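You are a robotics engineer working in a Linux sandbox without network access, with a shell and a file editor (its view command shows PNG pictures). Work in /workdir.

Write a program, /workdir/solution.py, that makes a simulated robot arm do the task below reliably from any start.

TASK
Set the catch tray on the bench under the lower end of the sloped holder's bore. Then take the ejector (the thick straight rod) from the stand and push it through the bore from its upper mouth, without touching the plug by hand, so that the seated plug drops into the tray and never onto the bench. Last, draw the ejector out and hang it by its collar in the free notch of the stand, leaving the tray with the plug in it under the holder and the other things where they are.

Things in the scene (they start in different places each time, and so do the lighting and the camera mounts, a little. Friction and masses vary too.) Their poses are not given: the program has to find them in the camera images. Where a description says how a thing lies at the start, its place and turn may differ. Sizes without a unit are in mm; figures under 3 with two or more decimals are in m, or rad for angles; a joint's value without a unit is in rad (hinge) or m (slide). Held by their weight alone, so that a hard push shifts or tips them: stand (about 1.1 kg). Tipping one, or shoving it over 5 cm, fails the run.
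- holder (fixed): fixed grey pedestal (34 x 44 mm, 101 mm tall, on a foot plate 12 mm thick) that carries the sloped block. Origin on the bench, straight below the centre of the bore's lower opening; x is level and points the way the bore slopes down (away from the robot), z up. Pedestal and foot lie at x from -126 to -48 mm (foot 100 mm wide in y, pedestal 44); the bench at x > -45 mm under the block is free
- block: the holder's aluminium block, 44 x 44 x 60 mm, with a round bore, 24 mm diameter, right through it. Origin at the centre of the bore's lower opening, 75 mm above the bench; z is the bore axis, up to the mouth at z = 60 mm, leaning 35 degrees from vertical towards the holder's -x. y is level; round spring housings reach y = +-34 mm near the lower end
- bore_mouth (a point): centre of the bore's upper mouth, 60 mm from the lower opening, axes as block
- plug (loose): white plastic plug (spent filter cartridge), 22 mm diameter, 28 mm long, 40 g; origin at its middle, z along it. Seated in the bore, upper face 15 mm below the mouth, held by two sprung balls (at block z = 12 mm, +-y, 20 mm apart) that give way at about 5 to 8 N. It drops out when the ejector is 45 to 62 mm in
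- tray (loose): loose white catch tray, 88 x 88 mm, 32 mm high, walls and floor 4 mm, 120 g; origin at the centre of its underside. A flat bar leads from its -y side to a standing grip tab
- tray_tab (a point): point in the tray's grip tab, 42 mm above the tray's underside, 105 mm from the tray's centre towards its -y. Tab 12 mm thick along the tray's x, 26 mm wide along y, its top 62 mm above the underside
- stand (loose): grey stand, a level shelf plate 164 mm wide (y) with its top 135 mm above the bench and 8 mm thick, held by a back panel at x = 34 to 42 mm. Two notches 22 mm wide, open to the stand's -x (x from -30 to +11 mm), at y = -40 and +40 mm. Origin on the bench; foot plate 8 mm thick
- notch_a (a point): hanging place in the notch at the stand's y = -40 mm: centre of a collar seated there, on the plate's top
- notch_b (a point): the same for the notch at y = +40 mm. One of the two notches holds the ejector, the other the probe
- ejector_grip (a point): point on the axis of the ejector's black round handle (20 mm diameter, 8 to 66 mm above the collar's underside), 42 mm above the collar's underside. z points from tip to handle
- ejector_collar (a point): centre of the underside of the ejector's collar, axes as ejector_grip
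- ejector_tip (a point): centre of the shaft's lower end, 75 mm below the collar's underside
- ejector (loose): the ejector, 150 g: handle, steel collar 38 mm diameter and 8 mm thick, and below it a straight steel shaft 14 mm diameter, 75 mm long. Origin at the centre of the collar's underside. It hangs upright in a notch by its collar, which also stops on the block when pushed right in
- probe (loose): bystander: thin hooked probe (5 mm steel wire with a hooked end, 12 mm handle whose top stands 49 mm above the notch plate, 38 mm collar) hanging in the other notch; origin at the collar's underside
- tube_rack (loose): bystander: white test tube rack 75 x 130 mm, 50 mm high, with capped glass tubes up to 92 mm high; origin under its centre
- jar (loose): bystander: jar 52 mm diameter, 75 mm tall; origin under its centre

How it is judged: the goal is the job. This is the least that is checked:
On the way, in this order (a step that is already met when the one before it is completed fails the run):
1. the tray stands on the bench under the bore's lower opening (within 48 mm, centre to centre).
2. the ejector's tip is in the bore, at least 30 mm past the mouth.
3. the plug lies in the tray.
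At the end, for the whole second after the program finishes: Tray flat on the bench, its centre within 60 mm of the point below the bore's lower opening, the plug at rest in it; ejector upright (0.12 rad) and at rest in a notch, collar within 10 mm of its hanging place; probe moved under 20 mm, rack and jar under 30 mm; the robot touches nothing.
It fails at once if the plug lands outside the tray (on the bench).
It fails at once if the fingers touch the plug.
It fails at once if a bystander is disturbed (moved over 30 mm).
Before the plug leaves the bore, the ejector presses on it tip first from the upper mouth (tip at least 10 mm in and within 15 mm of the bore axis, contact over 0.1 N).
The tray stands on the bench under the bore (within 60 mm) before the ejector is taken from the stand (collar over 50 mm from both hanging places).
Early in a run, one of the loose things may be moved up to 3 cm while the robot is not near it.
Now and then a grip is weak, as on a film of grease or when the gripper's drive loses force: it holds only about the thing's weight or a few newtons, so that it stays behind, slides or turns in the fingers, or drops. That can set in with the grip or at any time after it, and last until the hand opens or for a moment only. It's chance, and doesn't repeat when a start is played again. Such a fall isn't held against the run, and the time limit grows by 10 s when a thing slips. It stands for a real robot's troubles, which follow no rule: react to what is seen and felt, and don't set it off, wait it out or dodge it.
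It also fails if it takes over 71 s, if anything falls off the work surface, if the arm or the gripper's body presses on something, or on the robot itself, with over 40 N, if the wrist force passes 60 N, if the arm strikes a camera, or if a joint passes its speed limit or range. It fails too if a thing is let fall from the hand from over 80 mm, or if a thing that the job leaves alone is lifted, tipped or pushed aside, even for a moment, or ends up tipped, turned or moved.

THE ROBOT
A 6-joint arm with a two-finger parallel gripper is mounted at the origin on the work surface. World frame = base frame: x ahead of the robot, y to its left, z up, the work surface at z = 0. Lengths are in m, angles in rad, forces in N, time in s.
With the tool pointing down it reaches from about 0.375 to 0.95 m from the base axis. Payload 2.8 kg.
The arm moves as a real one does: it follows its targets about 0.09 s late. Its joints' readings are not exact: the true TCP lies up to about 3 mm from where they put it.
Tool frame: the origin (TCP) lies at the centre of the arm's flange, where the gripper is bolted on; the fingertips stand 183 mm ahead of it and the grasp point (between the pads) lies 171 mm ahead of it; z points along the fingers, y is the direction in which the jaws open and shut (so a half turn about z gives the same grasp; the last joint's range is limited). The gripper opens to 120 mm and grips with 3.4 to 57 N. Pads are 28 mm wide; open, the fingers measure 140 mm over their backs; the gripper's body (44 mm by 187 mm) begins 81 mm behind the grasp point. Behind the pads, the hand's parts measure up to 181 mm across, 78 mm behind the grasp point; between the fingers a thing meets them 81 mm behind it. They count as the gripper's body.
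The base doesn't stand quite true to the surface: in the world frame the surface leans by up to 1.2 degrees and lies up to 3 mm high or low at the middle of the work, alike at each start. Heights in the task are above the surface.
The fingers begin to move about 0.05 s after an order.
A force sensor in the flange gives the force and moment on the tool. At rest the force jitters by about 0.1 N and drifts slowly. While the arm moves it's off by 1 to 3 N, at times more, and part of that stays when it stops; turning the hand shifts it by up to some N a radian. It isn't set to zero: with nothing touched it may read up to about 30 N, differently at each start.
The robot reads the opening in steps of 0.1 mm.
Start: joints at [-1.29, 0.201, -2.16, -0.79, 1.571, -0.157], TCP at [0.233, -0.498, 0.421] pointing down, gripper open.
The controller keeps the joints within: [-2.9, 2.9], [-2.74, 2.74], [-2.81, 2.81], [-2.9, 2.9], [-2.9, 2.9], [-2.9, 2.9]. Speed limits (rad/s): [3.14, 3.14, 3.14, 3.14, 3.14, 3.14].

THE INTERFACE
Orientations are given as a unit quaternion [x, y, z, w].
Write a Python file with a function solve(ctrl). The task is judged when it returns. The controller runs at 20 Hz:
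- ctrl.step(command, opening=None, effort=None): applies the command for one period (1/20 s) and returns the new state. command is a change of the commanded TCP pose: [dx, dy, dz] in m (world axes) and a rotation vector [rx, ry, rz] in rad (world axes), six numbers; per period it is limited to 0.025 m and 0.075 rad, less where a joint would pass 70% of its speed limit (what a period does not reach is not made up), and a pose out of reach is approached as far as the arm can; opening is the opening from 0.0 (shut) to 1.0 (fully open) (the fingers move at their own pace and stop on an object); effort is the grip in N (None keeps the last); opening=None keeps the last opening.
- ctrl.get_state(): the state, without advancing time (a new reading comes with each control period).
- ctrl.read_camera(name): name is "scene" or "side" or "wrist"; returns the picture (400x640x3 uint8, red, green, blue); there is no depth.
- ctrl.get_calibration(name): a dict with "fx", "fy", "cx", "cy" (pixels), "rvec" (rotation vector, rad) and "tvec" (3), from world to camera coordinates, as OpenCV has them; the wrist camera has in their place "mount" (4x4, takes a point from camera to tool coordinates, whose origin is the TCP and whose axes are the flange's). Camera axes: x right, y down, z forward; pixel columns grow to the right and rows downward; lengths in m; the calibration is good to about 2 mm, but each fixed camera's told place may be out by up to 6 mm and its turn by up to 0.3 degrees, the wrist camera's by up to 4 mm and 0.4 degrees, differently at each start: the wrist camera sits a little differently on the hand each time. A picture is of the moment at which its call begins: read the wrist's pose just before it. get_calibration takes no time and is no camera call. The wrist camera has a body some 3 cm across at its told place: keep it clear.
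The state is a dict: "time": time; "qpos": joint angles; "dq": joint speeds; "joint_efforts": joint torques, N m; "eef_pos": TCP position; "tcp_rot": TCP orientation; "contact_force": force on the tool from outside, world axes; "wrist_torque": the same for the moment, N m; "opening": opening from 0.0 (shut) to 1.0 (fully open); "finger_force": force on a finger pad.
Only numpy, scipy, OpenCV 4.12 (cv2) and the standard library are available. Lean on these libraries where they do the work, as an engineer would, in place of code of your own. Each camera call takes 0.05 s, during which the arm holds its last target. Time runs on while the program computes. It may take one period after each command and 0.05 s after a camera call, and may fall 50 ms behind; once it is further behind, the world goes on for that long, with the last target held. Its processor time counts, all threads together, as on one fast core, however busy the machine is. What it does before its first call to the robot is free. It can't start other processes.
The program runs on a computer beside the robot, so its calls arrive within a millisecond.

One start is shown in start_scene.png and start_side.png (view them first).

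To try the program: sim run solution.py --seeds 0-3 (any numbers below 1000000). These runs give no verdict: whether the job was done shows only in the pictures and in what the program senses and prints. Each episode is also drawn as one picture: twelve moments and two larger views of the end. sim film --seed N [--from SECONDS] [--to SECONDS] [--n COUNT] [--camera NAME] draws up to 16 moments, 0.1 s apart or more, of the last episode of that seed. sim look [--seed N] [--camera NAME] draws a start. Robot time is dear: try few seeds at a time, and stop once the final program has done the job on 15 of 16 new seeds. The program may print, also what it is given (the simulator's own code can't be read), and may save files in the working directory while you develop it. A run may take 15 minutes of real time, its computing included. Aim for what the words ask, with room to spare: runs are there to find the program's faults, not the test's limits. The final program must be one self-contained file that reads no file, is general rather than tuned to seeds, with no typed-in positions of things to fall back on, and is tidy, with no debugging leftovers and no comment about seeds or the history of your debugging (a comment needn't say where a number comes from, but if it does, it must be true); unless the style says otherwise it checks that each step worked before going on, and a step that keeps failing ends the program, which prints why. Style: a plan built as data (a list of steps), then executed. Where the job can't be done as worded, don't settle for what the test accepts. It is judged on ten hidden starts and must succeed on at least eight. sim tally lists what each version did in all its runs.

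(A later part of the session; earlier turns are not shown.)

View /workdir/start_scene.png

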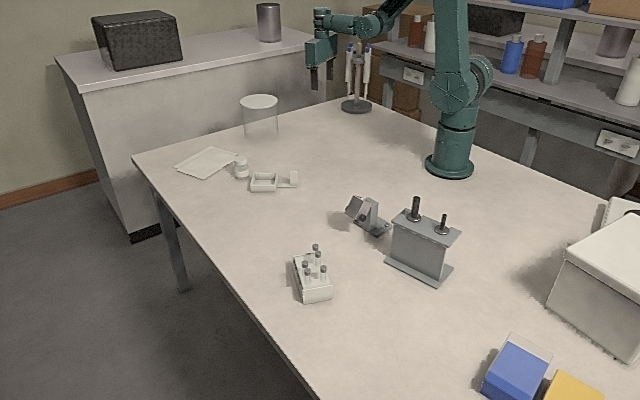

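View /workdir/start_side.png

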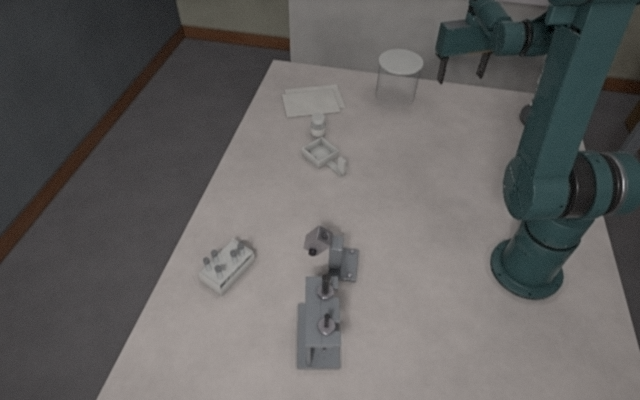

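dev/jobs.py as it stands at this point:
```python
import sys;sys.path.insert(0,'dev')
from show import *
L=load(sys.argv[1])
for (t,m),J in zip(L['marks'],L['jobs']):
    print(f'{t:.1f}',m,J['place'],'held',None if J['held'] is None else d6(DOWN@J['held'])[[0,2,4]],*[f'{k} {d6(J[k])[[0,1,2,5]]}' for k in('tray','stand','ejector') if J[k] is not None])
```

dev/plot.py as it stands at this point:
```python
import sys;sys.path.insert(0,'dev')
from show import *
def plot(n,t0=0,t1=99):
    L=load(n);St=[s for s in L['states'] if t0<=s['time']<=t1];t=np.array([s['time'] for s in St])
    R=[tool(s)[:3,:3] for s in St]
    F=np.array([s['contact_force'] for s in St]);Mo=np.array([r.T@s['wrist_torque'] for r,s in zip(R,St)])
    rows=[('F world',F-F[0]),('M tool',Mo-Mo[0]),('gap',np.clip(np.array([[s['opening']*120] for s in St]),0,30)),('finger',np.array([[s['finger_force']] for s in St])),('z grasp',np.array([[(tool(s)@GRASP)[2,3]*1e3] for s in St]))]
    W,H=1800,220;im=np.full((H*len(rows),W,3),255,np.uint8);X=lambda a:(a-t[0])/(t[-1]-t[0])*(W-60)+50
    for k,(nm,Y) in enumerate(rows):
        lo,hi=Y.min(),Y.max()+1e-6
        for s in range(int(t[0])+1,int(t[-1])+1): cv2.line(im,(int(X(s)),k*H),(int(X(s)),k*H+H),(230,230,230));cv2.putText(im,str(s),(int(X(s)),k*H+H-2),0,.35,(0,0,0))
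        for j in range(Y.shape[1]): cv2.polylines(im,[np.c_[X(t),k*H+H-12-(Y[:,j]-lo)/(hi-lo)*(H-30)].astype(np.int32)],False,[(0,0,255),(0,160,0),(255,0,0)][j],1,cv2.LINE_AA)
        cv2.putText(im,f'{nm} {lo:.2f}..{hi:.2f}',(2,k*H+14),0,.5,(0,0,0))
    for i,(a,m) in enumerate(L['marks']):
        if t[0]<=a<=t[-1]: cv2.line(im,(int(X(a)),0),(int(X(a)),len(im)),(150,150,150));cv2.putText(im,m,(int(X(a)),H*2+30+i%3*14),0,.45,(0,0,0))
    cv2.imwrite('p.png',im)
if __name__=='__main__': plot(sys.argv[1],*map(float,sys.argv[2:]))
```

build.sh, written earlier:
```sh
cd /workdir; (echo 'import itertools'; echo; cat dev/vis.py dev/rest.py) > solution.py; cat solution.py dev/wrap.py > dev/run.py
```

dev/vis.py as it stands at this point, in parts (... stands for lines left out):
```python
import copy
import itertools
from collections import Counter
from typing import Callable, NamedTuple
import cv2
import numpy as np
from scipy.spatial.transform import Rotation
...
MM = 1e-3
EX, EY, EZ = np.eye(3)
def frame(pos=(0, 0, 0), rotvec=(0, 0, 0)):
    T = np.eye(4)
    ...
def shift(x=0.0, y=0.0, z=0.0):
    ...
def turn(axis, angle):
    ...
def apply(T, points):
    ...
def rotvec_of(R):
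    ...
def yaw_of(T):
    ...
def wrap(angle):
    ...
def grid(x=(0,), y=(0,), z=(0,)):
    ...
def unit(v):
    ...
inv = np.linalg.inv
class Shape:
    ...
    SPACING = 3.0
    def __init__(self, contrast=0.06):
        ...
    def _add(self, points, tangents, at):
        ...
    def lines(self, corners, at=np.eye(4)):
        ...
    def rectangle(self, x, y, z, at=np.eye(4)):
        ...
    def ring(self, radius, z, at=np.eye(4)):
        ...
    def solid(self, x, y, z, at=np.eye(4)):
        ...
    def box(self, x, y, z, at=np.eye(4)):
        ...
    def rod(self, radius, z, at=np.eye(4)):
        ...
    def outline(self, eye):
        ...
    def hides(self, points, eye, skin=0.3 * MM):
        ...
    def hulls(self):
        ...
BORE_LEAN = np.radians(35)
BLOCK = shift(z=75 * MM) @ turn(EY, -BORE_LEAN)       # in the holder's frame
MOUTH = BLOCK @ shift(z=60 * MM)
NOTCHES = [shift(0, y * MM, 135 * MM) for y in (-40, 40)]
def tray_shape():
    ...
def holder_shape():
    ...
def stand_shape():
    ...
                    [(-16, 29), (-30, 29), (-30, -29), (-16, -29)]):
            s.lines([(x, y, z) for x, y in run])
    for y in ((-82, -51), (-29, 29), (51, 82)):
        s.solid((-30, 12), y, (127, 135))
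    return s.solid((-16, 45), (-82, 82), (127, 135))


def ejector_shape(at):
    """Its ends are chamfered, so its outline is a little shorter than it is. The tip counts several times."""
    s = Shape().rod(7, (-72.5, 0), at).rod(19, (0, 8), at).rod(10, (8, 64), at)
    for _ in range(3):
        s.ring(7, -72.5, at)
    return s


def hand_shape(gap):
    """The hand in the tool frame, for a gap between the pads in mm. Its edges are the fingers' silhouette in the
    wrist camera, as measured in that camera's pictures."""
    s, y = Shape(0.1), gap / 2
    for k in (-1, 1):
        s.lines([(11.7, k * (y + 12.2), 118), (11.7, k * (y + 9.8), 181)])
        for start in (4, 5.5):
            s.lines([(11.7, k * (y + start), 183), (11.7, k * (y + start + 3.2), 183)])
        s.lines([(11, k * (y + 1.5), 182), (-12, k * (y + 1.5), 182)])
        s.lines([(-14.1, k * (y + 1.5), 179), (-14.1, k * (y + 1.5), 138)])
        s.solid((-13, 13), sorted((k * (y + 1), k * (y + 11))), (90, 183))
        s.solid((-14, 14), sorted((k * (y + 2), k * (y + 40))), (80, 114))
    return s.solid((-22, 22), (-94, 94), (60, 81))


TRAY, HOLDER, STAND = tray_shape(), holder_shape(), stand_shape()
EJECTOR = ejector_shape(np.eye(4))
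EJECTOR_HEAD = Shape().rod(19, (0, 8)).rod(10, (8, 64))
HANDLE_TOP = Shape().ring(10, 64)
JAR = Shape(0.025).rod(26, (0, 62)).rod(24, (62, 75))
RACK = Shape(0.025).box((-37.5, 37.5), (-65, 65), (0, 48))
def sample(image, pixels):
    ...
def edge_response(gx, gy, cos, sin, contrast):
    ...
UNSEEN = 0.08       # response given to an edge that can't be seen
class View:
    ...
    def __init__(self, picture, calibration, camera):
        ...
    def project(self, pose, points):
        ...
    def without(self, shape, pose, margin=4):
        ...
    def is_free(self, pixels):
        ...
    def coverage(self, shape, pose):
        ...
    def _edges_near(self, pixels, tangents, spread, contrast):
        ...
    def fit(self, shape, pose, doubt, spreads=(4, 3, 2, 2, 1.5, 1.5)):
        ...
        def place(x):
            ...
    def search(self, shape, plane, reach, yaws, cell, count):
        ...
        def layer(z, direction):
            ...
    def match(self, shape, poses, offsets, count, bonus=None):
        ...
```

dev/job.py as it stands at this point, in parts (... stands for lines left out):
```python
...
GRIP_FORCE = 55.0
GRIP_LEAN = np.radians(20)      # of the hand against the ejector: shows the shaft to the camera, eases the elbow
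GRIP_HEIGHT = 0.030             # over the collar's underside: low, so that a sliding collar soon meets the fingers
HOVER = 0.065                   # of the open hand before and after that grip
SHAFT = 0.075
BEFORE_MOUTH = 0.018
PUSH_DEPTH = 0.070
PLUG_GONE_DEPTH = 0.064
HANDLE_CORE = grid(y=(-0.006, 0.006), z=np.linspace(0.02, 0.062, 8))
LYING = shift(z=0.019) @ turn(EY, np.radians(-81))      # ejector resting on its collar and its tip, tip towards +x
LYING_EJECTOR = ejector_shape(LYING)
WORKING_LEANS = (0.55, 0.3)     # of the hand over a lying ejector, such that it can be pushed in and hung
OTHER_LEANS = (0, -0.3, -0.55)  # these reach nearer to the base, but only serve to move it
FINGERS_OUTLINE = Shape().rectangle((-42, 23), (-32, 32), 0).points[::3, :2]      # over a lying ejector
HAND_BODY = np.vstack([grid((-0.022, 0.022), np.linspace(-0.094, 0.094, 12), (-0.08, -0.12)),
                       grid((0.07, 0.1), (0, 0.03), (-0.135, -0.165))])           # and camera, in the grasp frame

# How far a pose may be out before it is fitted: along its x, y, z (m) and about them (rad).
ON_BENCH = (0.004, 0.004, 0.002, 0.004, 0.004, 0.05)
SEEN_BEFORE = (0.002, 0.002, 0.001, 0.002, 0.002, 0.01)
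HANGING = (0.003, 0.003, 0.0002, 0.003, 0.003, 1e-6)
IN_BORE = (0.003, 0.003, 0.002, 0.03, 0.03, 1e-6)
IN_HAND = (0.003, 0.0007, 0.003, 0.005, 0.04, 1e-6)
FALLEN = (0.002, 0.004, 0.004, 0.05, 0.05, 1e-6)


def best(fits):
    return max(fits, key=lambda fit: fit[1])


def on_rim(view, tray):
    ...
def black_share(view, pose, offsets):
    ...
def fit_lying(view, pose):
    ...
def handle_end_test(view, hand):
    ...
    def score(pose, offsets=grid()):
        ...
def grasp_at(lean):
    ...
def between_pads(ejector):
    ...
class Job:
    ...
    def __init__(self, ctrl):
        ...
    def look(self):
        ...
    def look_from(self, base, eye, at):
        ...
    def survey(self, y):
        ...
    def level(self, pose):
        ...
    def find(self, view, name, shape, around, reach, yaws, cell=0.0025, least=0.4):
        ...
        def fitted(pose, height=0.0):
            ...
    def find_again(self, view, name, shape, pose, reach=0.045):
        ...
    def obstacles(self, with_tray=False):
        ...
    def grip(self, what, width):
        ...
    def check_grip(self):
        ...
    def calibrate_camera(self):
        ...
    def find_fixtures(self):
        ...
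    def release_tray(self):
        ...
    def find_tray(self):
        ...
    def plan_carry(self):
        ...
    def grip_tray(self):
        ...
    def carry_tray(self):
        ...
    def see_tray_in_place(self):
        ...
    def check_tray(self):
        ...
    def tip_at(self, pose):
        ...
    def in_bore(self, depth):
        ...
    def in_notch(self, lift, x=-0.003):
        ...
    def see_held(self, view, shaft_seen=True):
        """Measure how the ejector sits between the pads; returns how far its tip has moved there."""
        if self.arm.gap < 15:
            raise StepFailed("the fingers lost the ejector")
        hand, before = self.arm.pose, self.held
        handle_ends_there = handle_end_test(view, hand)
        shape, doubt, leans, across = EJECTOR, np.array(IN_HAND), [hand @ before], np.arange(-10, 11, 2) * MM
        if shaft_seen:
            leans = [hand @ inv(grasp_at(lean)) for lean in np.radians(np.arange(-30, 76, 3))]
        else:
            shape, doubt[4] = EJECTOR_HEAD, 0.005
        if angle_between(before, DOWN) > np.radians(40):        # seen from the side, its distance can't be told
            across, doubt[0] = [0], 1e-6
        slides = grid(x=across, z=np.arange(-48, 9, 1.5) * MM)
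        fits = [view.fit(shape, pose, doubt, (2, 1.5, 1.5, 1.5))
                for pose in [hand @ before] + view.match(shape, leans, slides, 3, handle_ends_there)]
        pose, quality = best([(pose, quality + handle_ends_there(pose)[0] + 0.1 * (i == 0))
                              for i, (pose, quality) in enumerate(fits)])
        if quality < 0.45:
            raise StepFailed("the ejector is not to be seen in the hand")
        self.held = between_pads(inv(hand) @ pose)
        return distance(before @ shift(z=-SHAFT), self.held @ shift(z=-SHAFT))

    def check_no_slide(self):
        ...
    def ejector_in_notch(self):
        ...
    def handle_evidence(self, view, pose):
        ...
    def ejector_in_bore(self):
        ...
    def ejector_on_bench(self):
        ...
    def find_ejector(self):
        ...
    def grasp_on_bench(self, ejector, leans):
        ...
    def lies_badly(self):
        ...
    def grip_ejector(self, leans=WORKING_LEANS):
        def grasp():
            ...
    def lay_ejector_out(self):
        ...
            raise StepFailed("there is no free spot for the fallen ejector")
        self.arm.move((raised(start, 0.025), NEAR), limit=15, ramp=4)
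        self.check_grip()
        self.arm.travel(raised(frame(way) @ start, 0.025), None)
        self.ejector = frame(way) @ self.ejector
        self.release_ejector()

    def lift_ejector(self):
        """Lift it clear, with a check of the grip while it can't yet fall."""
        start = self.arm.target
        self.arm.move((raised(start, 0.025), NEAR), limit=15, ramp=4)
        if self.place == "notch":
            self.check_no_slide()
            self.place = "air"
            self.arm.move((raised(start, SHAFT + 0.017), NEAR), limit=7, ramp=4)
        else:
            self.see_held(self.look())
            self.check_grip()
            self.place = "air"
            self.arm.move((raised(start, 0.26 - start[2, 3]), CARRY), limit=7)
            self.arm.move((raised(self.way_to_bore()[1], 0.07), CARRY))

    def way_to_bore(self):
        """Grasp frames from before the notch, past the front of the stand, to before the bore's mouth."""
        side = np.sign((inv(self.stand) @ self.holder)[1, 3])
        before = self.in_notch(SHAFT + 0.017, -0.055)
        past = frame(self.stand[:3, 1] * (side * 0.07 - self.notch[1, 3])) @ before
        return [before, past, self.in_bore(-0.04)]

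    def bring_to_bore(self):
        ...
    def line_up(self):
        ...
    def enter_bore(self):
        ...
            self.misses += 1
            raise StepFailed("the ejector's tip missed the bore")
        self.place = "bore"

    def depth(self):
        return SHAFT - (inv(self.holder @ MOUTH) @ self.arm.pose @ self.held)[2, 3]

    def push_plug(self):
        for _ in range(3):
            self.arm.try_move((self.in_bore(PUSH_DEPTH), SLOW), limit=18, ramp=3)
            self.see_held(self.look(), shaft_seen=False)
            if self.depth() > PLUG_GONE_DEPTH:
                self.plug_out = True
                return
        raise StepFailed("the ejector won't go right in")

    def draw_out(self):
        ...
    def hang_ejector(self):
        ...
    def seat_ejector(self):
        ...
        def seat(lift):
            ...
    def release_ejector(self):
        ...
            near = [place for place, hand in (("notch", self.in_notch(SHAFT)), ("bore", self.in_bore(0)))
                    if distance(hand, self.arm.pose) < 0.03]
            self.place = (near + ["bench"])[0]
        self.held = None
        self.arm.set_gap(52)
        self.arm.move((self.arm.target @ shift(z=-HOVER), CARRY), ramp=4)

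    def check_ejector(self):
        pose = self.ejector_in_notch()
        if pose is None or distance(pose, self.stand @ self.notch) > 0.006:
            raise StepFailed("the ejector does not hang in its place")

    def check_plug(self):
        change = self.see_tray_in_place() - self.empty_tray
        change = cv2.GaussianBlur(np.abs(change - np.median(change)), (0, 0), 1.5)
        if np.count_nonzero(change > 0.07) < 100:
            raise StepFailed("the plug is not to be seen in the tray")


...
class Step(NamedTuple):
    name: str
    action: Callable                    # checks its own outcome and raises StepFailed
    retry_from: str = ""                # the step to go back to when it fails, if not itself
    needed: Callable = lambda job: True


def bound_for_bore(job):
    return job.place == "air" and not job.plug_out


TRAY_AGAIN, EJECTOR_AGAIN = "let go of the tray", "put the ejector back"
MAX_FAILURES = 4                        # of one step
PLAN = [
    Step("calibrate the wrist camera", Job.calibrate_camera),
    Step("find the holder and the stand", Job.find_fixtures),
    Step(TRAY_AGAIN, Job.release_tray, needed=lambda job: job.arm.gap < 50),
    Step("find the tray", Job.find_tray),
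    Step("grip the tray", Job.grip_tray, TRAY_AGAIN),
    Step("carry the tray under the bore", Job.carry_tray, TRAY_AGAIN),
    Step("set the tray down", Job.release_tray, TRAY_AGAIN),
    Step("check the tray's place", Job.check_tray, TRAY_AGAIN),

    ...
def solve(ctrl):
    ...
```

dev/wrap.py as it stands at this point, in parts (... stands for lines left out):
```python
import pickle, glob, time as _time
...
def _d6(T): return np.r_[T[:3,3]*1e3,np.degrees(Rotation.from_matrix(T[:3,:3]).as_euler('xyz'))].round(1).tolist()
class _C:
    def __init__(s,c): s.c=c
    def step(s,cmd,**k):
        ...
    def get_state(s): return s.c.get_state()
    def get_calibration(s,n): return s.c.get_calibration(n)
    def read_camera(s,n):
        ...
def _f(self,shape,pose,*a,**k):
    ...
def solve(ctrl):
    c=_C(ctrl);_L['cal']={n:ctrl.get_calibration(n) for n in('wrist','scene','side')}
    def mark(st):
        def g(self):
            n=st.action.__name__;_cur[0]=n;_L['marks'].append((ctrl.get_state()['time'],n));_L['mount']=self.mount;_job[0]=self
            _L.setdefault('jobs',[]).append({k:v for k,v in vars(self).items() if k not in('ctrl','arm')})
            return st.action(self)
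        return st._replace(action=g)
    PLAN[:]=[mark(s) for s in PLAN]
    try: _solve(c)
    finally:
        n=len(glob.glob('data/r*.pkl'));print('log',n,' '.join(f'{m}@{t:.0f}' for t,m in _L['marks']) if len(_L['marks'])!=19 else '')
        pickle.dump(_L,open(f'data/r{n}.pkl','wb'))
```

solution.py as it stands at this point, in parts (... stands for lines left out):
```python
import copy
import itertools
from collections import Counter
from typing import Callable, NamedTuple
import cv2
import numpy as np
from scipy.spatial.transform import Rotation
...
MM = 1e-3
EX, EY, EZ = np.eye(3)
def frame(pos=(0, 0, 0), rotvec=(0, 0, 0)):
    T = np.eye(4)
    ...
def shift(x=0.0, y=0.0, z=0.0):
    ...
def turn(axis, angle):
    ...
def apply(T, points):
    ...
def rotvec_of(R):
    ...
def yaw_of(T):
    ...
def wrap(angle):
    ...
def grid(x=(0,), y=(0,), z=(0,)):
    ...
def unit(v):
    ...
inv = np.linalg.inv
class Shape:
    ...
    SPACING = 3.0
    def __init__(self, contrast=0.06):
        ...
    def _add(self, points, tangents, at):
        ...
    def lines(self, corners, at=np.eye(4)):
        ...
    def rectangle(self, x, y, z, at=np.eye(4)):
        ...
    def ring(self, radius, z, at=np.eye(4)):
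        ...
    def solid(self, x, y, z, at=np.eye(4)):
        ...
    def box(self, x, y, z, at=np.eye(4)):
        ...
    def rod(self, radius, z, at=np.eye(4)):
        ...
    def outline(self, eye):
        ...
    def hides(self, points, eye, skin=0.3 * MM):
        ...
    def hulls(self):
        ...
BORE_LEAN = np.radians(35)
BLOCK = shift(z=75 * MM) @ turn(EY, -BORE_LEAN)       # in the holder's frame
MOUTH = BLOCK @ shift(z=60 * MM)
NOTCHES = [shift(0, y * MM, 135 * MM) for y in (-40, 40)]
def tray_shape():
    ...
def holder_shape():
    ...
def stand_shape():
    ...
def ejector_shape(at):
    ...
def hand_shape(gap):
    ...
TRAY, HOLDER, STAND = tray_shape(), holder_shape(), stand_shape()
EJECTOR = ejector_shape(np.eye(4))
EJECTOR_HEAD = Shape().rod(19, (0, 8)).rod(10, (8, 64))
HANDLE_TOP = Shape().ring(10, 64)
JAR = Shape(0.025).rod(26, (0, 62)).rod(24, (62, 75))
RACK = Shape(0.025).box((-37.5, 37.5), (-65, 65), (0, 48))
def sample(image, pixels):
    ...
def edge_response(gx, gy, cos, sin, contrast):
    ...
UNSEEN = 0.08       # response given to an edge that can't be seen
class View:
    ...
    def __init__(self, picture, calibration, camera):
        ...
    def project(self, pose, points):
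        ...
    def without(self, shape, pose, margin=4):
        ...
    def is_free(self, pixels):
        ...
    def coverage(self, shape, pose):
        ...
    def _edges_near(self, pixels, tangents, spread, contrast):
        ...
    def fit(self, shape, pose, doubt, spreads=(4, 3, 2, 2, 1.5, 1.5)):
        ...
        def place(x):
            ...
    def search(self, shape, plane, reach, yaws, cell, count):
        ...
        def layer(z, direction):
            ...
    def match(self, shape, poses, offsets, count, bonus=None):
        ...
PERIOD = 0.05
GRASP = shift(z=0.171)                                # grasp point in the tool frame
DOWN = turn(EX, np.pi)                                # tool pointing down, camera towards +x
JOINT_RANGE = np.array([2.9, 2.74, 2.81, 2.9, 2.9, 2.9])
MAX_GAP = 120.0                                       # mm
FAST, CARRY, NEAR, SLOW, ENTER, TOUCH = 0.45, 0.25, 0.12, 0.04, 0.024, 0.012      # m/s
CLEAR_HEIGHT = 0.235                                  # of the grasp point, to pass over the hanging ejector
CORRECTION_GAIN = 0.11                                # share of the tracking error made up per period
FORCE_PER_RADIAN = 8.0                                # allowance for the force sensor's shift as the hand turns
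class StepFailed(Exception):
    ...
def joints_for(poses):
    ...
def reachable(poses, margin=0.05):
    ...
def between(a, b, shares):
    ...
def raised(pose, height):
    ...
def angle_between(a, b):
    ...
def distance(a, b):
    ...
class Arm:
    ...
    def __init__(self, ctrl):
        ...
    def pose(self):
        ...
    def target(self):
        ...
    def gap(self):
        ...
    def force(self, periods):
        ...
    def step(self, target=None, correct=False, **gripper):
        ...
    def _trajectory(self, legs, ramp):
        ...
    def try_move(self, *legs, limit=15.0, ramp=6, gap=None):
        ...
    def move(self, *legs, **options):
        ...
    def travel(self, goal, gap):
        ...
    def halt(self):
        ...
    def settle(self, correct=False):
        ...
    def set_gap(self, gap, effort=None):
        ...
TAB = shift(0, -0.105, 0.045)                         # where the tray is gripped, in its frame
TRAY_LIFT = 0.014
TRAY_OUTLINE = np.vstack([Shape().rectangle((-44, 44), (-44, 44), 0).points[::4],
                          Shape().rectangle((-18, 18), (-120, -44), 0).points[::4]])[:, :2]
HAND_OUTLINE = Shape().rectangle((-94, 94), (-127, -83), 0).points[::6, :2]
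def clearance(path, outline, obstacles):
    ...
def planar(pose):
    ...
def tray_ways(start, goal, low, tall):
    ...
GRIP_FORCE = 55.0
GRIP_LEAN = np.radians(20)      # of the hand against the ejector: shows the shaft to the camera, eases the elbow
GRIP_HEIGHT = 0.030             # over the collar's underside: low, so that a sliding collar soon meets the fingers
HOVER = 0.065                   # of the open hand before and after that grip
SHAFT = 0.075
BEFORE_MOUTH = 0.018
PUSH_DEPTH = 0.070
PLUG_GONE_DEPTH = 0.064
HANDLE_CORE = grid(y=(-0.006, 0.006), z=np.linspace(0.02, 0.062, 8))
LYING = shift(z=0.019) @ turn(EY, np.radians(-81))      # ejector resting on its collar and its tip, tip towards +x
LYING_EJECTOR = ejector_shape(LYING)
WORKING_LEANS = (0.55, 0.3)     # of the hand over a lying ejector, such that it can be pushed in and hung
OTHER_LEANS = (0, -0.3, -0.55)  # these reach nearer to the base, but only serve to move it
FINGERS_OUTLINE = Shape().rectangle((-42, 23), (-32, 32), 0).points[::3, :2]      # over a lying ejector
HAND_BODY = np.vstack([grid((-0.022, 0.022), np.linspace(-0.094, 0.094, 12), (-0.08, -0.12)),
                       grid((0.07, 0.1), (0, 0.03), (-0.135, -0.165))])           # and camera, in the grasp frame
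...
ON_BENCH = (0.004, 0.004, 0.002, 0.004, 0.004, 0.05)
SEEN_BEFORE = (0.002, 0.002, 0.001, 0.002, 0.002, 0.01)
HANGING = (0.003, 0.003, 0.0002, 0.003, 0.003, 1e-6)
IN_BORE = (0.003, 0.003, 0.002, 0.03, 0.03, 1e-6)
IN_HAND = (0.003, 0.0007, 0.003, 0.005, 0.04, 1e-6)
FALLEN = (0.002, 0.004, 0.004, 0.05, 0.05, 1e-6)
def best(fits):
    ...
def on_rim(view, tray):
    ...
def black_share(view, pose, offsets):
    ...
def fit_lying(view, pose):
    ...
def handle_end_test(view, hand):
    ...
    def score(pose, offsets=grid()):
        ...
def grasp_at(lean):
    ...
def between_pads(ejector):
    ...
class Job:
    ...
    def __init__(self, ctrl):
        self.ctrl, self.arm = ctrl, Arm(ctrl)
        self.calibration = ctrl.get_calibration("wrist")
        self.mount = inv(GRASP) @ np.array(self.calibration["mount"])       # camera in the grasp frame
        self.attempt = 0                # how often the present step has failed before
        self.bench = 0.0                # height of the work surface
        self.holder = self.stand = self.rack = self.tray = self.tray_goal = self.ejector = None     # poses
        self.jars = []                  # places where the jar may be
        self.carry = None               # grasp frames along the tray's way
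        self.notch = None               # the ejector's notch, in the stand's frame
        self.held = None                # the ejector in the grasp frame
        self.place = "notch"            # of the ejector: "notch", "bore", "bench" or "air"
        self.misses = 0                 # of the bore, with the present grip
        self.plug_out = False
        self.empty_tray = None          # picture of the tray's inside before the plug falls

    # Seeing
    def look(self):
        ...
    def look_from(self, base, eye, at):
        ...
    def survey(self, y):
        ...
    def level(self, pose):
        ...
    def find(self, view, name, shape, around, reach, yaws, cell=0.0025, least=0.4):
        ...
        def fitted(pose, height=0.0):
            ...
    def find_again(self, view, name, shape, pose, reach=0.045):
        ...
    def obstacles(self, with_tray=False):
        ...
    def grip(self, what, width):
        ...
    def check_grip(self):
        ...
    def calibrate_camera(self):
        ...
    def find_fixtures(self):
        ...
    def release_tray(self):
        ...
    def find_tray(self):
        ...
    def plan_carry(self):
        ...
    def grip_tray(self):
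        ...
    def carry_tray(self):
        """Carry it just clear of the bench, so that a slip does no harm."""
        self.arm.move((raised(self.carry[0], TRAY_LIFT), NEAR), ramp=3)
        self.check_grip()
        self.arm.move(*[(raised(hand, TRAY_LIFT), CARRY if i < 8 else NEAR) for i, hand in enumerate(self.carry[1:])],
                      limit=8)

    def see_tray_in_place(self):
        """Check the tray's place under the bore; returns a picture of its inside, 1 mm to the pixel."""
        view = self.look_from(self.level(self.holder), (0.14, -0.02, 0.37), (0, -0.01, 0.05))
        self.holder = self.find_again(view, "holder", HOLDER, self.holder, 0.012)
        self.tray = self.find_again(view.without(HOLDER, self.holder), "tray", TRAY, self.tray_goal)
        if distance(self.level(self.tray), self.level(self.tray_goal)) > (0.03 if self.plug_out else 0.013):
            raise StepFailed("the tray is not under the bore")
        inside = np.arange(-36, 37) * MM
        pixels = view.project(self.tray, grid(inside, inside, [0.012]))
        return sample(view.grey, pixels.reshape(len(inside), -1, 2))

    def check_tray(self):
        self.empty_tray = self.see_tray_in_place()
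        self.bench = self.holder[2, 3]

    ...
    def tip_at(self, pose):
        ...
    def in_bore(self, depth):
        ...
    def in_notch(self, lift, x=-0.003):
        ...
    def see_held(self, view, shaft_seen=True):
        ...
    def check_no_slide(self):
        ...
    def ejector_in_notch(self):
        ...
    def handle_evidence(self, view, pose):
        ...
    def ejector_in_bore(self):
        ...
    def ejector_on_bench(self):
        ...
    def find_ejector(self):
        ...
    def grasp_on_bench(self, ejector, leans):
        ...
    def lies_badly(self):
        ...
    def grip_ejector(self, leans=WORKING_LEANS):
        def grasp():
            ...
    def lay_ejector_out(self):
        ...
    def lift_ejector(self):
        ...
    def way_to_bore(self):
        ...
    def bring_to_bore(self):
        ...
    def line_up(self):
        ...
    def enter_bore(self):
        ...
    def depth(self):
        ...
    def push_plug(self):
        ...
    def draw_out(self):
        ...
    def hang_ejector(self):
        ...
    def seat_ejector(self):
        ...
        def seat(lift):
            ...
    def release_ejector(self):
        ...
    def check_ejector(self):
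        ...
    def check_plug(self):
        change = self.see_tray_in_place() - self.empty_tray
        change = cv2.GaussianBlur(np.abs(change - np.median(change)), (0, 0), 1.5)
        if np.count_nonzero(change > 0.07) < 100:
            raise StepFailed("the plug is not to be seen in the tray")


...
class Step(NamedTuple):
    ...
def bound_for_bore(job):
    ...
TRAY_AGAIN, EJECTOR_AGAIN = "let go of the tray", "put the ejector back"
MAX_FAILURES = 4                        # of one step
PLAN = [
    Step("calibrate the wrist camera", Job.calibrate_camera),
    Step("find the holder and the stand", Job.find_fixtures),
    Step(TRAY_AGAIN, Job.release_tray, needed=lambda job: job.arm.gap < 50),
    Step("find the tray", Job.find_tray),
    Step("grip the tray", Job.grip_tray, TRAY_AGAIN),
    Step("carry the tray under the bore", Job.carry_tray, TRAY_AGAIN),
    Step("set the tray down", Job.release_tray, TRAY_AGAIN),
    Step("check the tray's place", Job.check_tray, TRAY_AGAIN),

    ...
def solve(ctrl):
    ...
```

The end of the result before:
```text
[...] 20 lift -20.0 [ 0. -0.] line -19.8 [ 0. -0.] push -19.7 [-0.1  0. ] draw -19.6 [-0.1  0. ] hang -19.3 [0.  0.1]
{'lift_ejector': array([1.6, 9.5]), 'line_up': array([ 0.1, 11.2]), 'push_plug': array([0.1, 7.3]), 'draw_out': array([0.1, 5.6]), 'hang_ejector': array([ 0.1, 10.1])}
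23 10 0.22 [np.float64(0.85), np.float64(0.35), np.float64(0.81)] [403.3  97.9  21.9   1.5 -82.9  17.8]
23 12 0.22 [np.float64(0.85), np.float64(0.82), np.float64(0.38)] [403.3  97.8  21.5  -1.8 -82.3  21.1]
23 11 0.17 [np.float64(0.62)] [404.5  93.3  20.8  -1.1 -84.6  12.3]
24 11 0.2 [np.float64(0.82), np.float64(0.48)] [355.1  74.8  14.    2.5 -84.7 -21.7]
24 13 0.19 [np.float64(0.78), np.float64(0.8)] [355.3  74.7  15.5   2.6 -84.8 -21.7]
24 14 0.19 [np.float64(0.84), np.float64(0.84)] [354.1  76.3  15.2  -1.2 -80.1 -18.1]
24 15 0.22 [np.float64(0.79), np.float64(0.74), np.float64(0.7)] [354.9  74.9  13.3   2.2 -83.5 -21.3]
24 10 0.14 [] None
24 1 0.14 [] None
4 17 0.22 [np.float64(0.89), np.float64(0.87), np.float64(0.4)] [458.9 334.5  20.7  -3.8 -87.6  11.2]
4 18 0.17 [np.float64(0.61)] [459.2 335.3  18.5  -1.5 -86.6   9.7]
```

```bash
cd /workdir && python3 - <<'E'
s=open('dev/vis.py').read()
a=s.index('def ejector_shape');b=s.index('def hand_shape')
s=s[:a]+'''def ejector_shape(at):
    """Its ends are chamfered, so its outline is a little shorter than it is."""
    return Shape().rod(7, (-72.5, 0), at).rod(19, (0, 8), at).rod(10, (8, 64), at)


'''+s[b:]
open('dev/vis.py','w').write(s)
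s=open('dev/job.py').read()
def rep(a,b):
    global s
    assert s.count(a)==1,(s.count(a),a)
    s=s.replace(a,b)
def between(a,b,new):
    global s
    i=s.index(a);j=s.index(b,i);s=s[:i]+new+s[j:]
between("        shape, doubt, leans, across","        fits = [view.fit(shape, pose, doubt, (2,",'''        if shaft_seen:
            shape, doubt = EJECTOR, IN_HAND
            leans = [hand @ inv(grasp_at(lean)) for lean in np.radians(np.arange(-30, 76, 3))]
        else:
            shape, doubt, leans = EJECTOR_HEAD, HEAD_IN_HAND, [hand @ before]
        slides = grid(x=np.arange(-10, 11, 2) * MM, z=np.arange(-48, 9, 1.5) * MM)
''')
rep('FALLEN = (','HEAD_IN_HAND = (0.003, 0.0007, 0.003, 0.005, 0.005, 1e-6)\nFALLEN = (')
between("    def lift_ejector","    def way_to_bore",'''    def lift_off_bench(self):
        start = self.arm.target
        self.arm.move((raised(start, 0.025), NEAR), limit=15, ramp=4)
        self.check_grip()
        self.place, self.ejector = "air", None
        self.arm.move((raised(start, 0.26 - start[2, 3]), FAST), limit=10)
        self.arm.move((raised(self.way_to_bore()[0], 0.06), CARRY))

    def lift_ejector(self):
        """Lift it out of the notch, with a check of the grip while it can't yet fall."""
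        start = self.arm.target
        self.arm.move((raised(start, 0.025), NEAR), limit=15, ramp=4)
        self.check_no_slide()
        self.place = "air"
        self.arm.move((raised(start, SHAFT + 0.017), NEAR), limit=7, ramp=4)

''')
between("    def check_ejector","    def check_plug",'''    def hangs(self):
        return self.place == "notch" and distance(self.ejector, self.stand @ self.notch) < 0.006

    def check_ejector(self):
        self.ejector = self.ejector_in_notch()
        if self.ejector is None or not self.hangs():
            raise StepFailed("the ejector does not hang in its place")

''')
between("def bound_for_bore","def solve",'''def holding(job):
    return job.held is not None


def fallen(job):
    return job.place == "bench"


def bound_for_bore(job):
    return job.place == "air" and not job.plug_out


TRAY_AGAIN, EJECTOR_AGAIN = "let go of the tray", "put the ejector back"
MAX_FAILURES = 4                        # of one step

PLAN = [
    Step("calibrate the wrist camera", Job.calibrate_camera),
    Step("find the holder and the stand", Job.find_fixtures),

    Step(TRAY_AGAIN, Job.release_tray, needed=lambda job: job.arm.gap < 50),
    Step("find the tray", Job.find_tray),
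    Step("grip the tray", Job.grip_tray, TRAY_AGAIN),
    Step("carry the tray under the bore", Job.carry_tray, TRAY_AGAIN),
    Step("set the tray down", Job.release_tray, TRAY_AGAIN),
    Step("check the tray's place", Job.check_tray, TRAY_AGAIN),

    Step(EJECTOR_AGAIN, Job.hang_ejector, needed=lambda job: job.place == "air" and 15 < job.arm.gap < 30),
    Step("let go of the ejector", Job.release_ejector, EJECTOR_AGAIN, lambda job: job.arm.gap < 50),
    Step("find the ejector", Job.find_ejector),

    # A fallen ejector goes back into its notch, where it can be gripped properly.
    Step("check the tray after the fall", Job.check_tray, TRAY_AGAIN, lambda job: fallen(job) and not job.plug_out),
    Step("grip it as it lies", lambda job: job.grip_ejector(OTHER_LEANS), EJECTOR_AGAIN, Job.lies_badly),
    Step("lay it on a better spot", Job.lay_ejector_out, EJECTOR_AGAIN, holding),
    Step("grip the fallen ejector", Job.grip_ejector, EJECTOR_AGAIN, fallen),
    Step("lift it off the bench", Job.lift_off_bench, EJECTOR_AGAIN, holding),
    Step("hang it up again", Job.hang_ejector, EJECTOR_AGAIN, holding),
    Step("let go of it there", Job.release_ejector, EJECTOR_AGAIN, holding),
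    Step("find it there", Job.find_ejector, needed=lambda job: job.ejector is None),

    Step("grip the ejector", Job.grip_ejector, EJECTOR_AGAIN, lambda job: not (job.plug_out and job.hangs())),
    Step("lift the ejector", Job.lift_ejector, EJECTOR_AGAIN, lambda job: job.place == "notch" and not job.plug_out),
    Step("bring it to the bore", Job.bring_to_bore, EJECTOR_AGAIN, bound_for_bore),
    Step("line it up with the bore", Job.line_up, EJECTOR_AGAIN, bound_for_bore),
    Step("enter the bore", Job.enter_bore, "line it up with the bore", bound_for_bore),
    Step("push the plug out", Job.push_plug, EJECTOR_AGAIN, lambda job: not job.plug_out),
    Step("draw the ejector out", Job.draw_out, EJECTOR_AGAIN, lambda job: job.place == "bore"),
    Step("hang it in its notch", Job.hang_ejector, EJECTOR_AGAIN, lambda job: job.place == "air"),
    Step("leave it hanging", Job.release_ejector, EJECTOR_AGAIN, holding),
    Step("check that it hangs", Job.check_ejector, EJECTOR_AGAIN),
    Step("check that the plug is in the tray", Job.check_plug),
]


''')
open('dev/job.py','w').write(s)
E
grep -n "def push_plug" -A10 dev/job.py
```

```text
475:    def push_plug(self):
476-        for _ in range(3):
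477-            self.arm.try_move((self.in_bore(PUSH_DEPTH), SLOW), limit=18, ramp=3)
478-            self.see_held(self.look(), shaft_seen=False)
479-            if self.depth() > PLUG_GONE_DEPTH:
480-                self.plug_out = True
481-                return
482-        raise StepFailed("the ejector won't go right in")
483-
484-    def draw_out(self):
485-        """Draw it out, with a check of the grip while it can't yet fall."""
```

```bash
cd /workdir && python3 - <<'E'
s=open('dev/job.py').read()
def rep(a,b):
    global s
    assert s.count(a)==1,(s.count(a),a)
    s=s.replace(a,b)
def between(a,b,new):
    global s
    i=s.index(a);j=s.index(b,i);s=s[:i]+new+s[j:]
rep('Step("find it there", Job.find_ejector, needed=lambda job: job.ejector is None),','Step("check that it hangs again", Job.check_ejector, EJECTOR_AGAIN, lambda job: job.ejector is None),')
rep('''    def see_tray_in_place(self):''','''    def see_tray_in_place(self, view):''')
rep('''        view = self.look_from(self.level(self.holder), (0.14, -0.02, 0.37), (0, -0.01, 0.05))
''','')
rep('''        self.empty_tray = self.see_tray_in_place()
''','''        view = self.look_from(self.level(self.holder), (0.14, -0.02, 0.37), (0, -0.01, 0.05))
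        self.empty_tray, self.tray_viewpoint = self.see_tray_in_place(view), self.arm.target
''')
rep('''        change = self.see_tray_in_place() - self.empty_tray
''','''        """Compare the tray's inside with how it looked, from the same place, when it was empty."""
        self.arm.travel(self.tray_viewpoint, MAX_GAP)
        change = self.see_tray_in_place(self.look()) - self.empty_tray
''')
rep('''        self.empty_tray = None          # picture of the tray's inside before the plug falls
''','''        self.empty_tray = None          # picture of the tray's inside before the plug falls
        self.tray_viewpoint = None      # the grasp frame from which that was taken
''')
open('dev/job.py','w').write(s)
s=open('dev/vis.py').read()
s='''"""Set the catch tray under the sloped bore, push the plug out with the ejector, and hang the ejector up again.

Things are found by fitting their edges to wrist camera pictures. Poses are 4x4 matrices in the world frame, in m.
The job is the list PLAN at the end of this file: each step checks its outcome and names the step to go back to.
"""
'''+s
open('dev/vis.py','w').write(s)
E
sed -i "s/if len(_L\['marks'\])!=19/if len(_L['marks'])!=19/" dev/wrap.py
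sh dev/build.sh; awk 'length>120{print FILENAME": "FNR": "$0}' dev/vis.py dev/arm.py dev/job.py; python3 -m pyflakes solution.py 2>&1 | head; python3 - <<'E'
import re
s=open('/workdir/solution.py').read()
for n in set(re.findall(r'def (\w+)',s))|set(re.findall(r'\b([A-Z][A-Z_]{2,})\b',s)):
    if len(re.findall(r'\b'+n+r'\b',s))<2: print('unused',n)
E
. dev/inj.sh; inj "('bring_to_bore',16,8,dict(opening=.3))" 5
```

```text
dev/arm.py: 220:         vias = [(a[:2] + c[:2]) / 2 + (dx, dy) for dx in np.linspace(-0.1, 0.1, 5) for dy in np.linspace(-0.15, 0.05, 5)]
dev/job.py: 41:     pixels = [view.project(level, (offsets[:, None] + rim.points + k * outward).reshape(-1, 3)).reshape(len(offsets), -1, 2)
dev/job.py: 207:             self.arm.try_move((raised(rest, min(height, 0.006)), SLOW), (raised(rest, -0.003), TOUCH), limit=3.5, ramp=2)
dev/job.py: 245:             if distance(expected @ TAB, self.tray @ TAB) < 0.012 and angle_between(self.arm.target, self.carry[0]) < 0.3:
dev/job.py: 284:         return self.tip_at(self.level(self.stand) @ shift(x, z=self.stand[2, 3] - self.bench + lift - SHAFT) @ self.notch)
dev/job.py: 337:         pose, quality = best([view.fit(EJECTOR_HEAD, pose, IN_BORE) for pose in view.match(EJECTOR_HEAD, leans, places, 3)])
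dev/job.py: 344:             places = view.search(LYING_EJECTOR, shift(0.5, y, self.bench), 0.27, np.radians(np.arange(0, 360, 6)), 0.0025, 8)
dev/job.py: 374:             column = [raised(pose, height) for pose in (hand, hand @ shift(z=-HOVER)) for height in np.linspace(0, 0.24, 7)]
dev/job.py: 384:             hand = self.grasp_on_bench(self.ejector, leans) if self.place == "bench" else self.ejector @ grasp_at(GRIP_LEAN)
dev/job.py: 506:         legs = [(self.in_notch(SHAFT + height, x), speed) for height, speed in ((0.005, SLOW), (-0.005, ENTER), (-0.012, SLOW))]
unused WARP_INVERSE_MAP
unused YXZ
unused MORPH_OPEN
seed 5: ran (81.05 s, 2.45 s of it while the program computed)
  peaks (forces smoothed over 0.04 s; joint_speed as a share of its limit): {'wrist_N': 6.95, 'joint_speed': 0.6}
  printed:
    23.5 s, bring it to the bore: the fingers lost what they held
    48.7 s, let go of it there: the way is out of the arm's reach
    54.2 s, lift the ejector: the ejector slides in the fingers
    Done: the plug is in the tray and the ejector hangs in its notch.
    log 27 calibrate_camera@0 find_fixtures@0 find_tray@3 grip_tray@5 carry_tray@8 release_tray@10 check_tray@13 find_ejector@16 grip_ejector@17 lift_ejector@20 bring_to_bore@22 release_ejector@24 find_ejector@25 check_tray@26 <lambda>@28 lay_ejector_out@31 grip_ejector@37 lift_off_bench@39 hang_ejector@44 release_ejector@47 find_ejector@49 grip_ejector@51 lift_ejector@54 release_ejector@54 find_ejector@57 grip_ejector@58 lift_ejector@60 bring_to_bore@62 line_up@65 enter_bore@65 push_plug@66 draw_out@68 hang_ejector@70 release_ejector@74 check_ejector@77 check_plug@78
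seed 5 drawn, picture: /workdir/pics/film_34_5.png
1 run
```

```bash
cd /workdir && python3 dev/jobs.py 27 | tail -21 | cut -c1-70,118-; python3 dev/show.py 27 | grep -E "^1[2-9] " | grep -v STAND; python3 dev/plot.py 27 43 62
```

View /workdir/m.png

```text
30.8 lay_ejector_out bench held [ 32.2  -6.3 -79.3] tray [564.8 -80.4 ector [402.8  95.7  21.7  20.9]
37.1 grip_ejector bench held None tray [564.8 -80.4  -1.5  -7.7] stand  21.7  20.9]
39.3 lift_off_bench bench held [ 28.9 -15.2 -63.3] tray [564.8 -80.4  ctor [475.5 100.7  21.8  20.9]
43.6 hang_ejector air held [ 28.9 -15.2 -63.3] tray [564.8 -80.4  -1.5
46.8 release_ejector notch held [ 29.6 -16.8 -63.3] tray [564.8 -80.4 
48.7 find_ejector notch held None tray [564.8 -80.4  -1.5  -7.7] stand
51.2 grip_ejector notch held None tray [564.8 -80.4  -1.5  -7.7] stand 131.6  17.3]
53.6 lift_ejector notch held [ 10.5 -27.  -20. ] tray [564.8 -80.4  -1or [575.7 279.4 131.5  17.3]
54.3 release_ejector notch held [ 19.5 -58.  -19.9] tray [564.8 -80.4 ector [575.7 279.4 131.5  17.3]
57.0 find_ejector notch held None tray [564.8 -80.4  -1.5  -7.7] stand 131.5  17.3]
58.0 grip_ejector notch held None tray [564.8 -80.4  -1.5  -7.7] stand 131.5  17.2]
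60.4 lift_ejector notch held [ 10.4 -27.1 -20. ] tray [564.8 -80.4  -1or [582.9 281.8 131.5  17.2]
62.3 bring_to_bore air held [  8.8 -29.2 -19.9] tray [564.8 -80.4  -1.r [582.9 281.8 131.5  17.2]
64.7 line_up air held [  8.8 -29.2 -19.9] tray [564.8 -80.4  -1.5  -7..9 281.8 131.5  17.2]
64.9 enter_bore air held [  8.4 -30.2 -20.8] tray [564.8 -80.4  -1.5  582.9 281.8 131.5  17.2]
66.1 push_plug bore held [  8.4 -30.2 -20.8] tray [564.8 -80.4  -1.5  582.9 281.8 131.5  17.2]
67.9 draw_out bore held [  8.8 -29.6 -20.9] tray [564.8 -80.4  -1.5  -82.9 281.8 131.5  17.2]
69.7 hang_ejector air held [  8.5 -30.2 -21. ] tray [564.8 -80.4  -1.5 [582.9 281.8 131.5  17.2]
73.7 release_ejector notch held [  8.3 -29.8 -19.8] tray [564.8 -80.4 ector [582.9 281.8 131.5  17.2]
76.7 check_ejector notch held None tray [564.8 -80.4  -1.5  -7.7] stan8 131.5  17.2]
77.8 check_plug notch held None tray [564.8 -80.4  -1.5  -7.7] stand [32.4  17.4]
12 44.7 hang_ejector EJECTOR [529.  264.6 221.5  -0.1   0.1  17.2] 0.78 moved [-0.9 -0.8 -1.4] inhand [ 29.6  -0.5 -16.8  -0.1 -63.3  -0. ]
12 44.7 hang_ejector EJECTOR [528.2 264.3 221.2  -0.1  -0.2  17.2] 0.83 moved [ 1.8 -0.   0.2] inhand [ 29.5  -0.5 -17.6  -0.1 -63.6   0. ]
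12 44.7 hang_ejector EJECTOR [527.2 264.1 221.4  -0.1   1.3  17.2] 0.79 moved [2.4 0.3 0.1] inhand [ 28.9  -0.4 -18.5  -0.  -62.1   0. ]
12 44.7 hang_ejector EJECTOR [527.2 264.1 222.5   0.2   5.   17.2] 0.79 moved [ 1.8  0.2 -0.5] inhand [ 27.9  -0.4 -18.    0.2 -58.4  -0. ]
13 51.1 find_ejector EJECTOR_HEAD [575.3 278.7 131.6   0.1  -0.2  17.3] 0.6 moved [-0.1 -0.2 -0.1]
14 52.2 grip_ejector EJECTOR_HEAD [575.7 279.4 131.5   0.   -0.2  17.3] 0.69 moved [ 0.3  0.7 -0.1]
14 52.2 grip_ejector EJECTOR_HEAD [575.7 279.4 131.5   0.   -0.2  17.3] 0.69 moved [ 0.3  0.7 -0.1]
15 54.2 lift_ejector EJECTOR_HEAD [576.3 281.5 160.1  -0.   -0.3  17.4] 0.31 moved [-0.   0.4  0.3]
15 54.2 lift_ejector EJECTOR_HEAD [574.5 280.5 127.6  -0.   -0.3  17.4] 0.75 moved [-2.  -0.6 -2.2]
16 57.8 find_ejector EJECTOR_HEAD [582.9 280.7 131.5   0.1  -0.1  17.2] 0.61 moved [-1.  -0.9 -0.1]
17 59.0 grip_ejector EJECTOR_HEAD [582.9 281.8 131.5   0.   -0.1  17.2] 0.65 moved [-0.   1.1 -0.1]
17 59.0 grip_ejector EJECTOR_HEAD [582.9 281.8 131.5   0.   -0.1  17.2] 0.65 moved [ 0.4 -0.3 -0.1]
18 61.0 lift_ejector EJECTOR_HEAD [580.8 282.7 157.8  -0.1  -0.1  17.3] 0.84 moved [-2.1 -0.7 -1.4]
18 61.0 lift_ejector EJECTOR_HEAD [574.6 281.1 149.3  -0.1  -0.2  17.3] 0.79 moved [-0.7  0.1 -0.9]
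19 64.7 line_up EJECTOR [462.  -66.7 198.3  -0.7 -35.6  -7.3] 0.88 moved [-0.1 -0.2 -1.1] inhand [  8.4  -0.2 -30.2  -0.2 -20.8   0. ]
19 64.7 line_up EJECTOR [462.  -66.8 201.3  -0.8 -35.1  -7.3] 0.88 moved [ 0.7 -0.4  3.8] inhand [  9.2  -0.3 -27.3  -0.2 -20.4  -0. ]
19 64.7 line_up EJECTOR [462.  -66.8 201.5  -0.8 -35.   -7.3] 0.9 moved [ 0.4 -0.4  0.1] inhand [  9.3  -0.3 -27.1  -0.2 -20.3   0. ]
19 64.7 line_up EJECTOR [462.5 -66.9 200.1  -1.  -37.6  -7.3] 0.87 moved [-0.2 -0.3  1.8] inhand [  9.4  -0.4 -28.6  -0.4 -22.9  -0. ]
19 64.7 line_up HOLDER [548.8 -79.9   0.7  -0.5   0.2  -7.8] 0.85 moved [-1.2 -0.2 -0.6]
```

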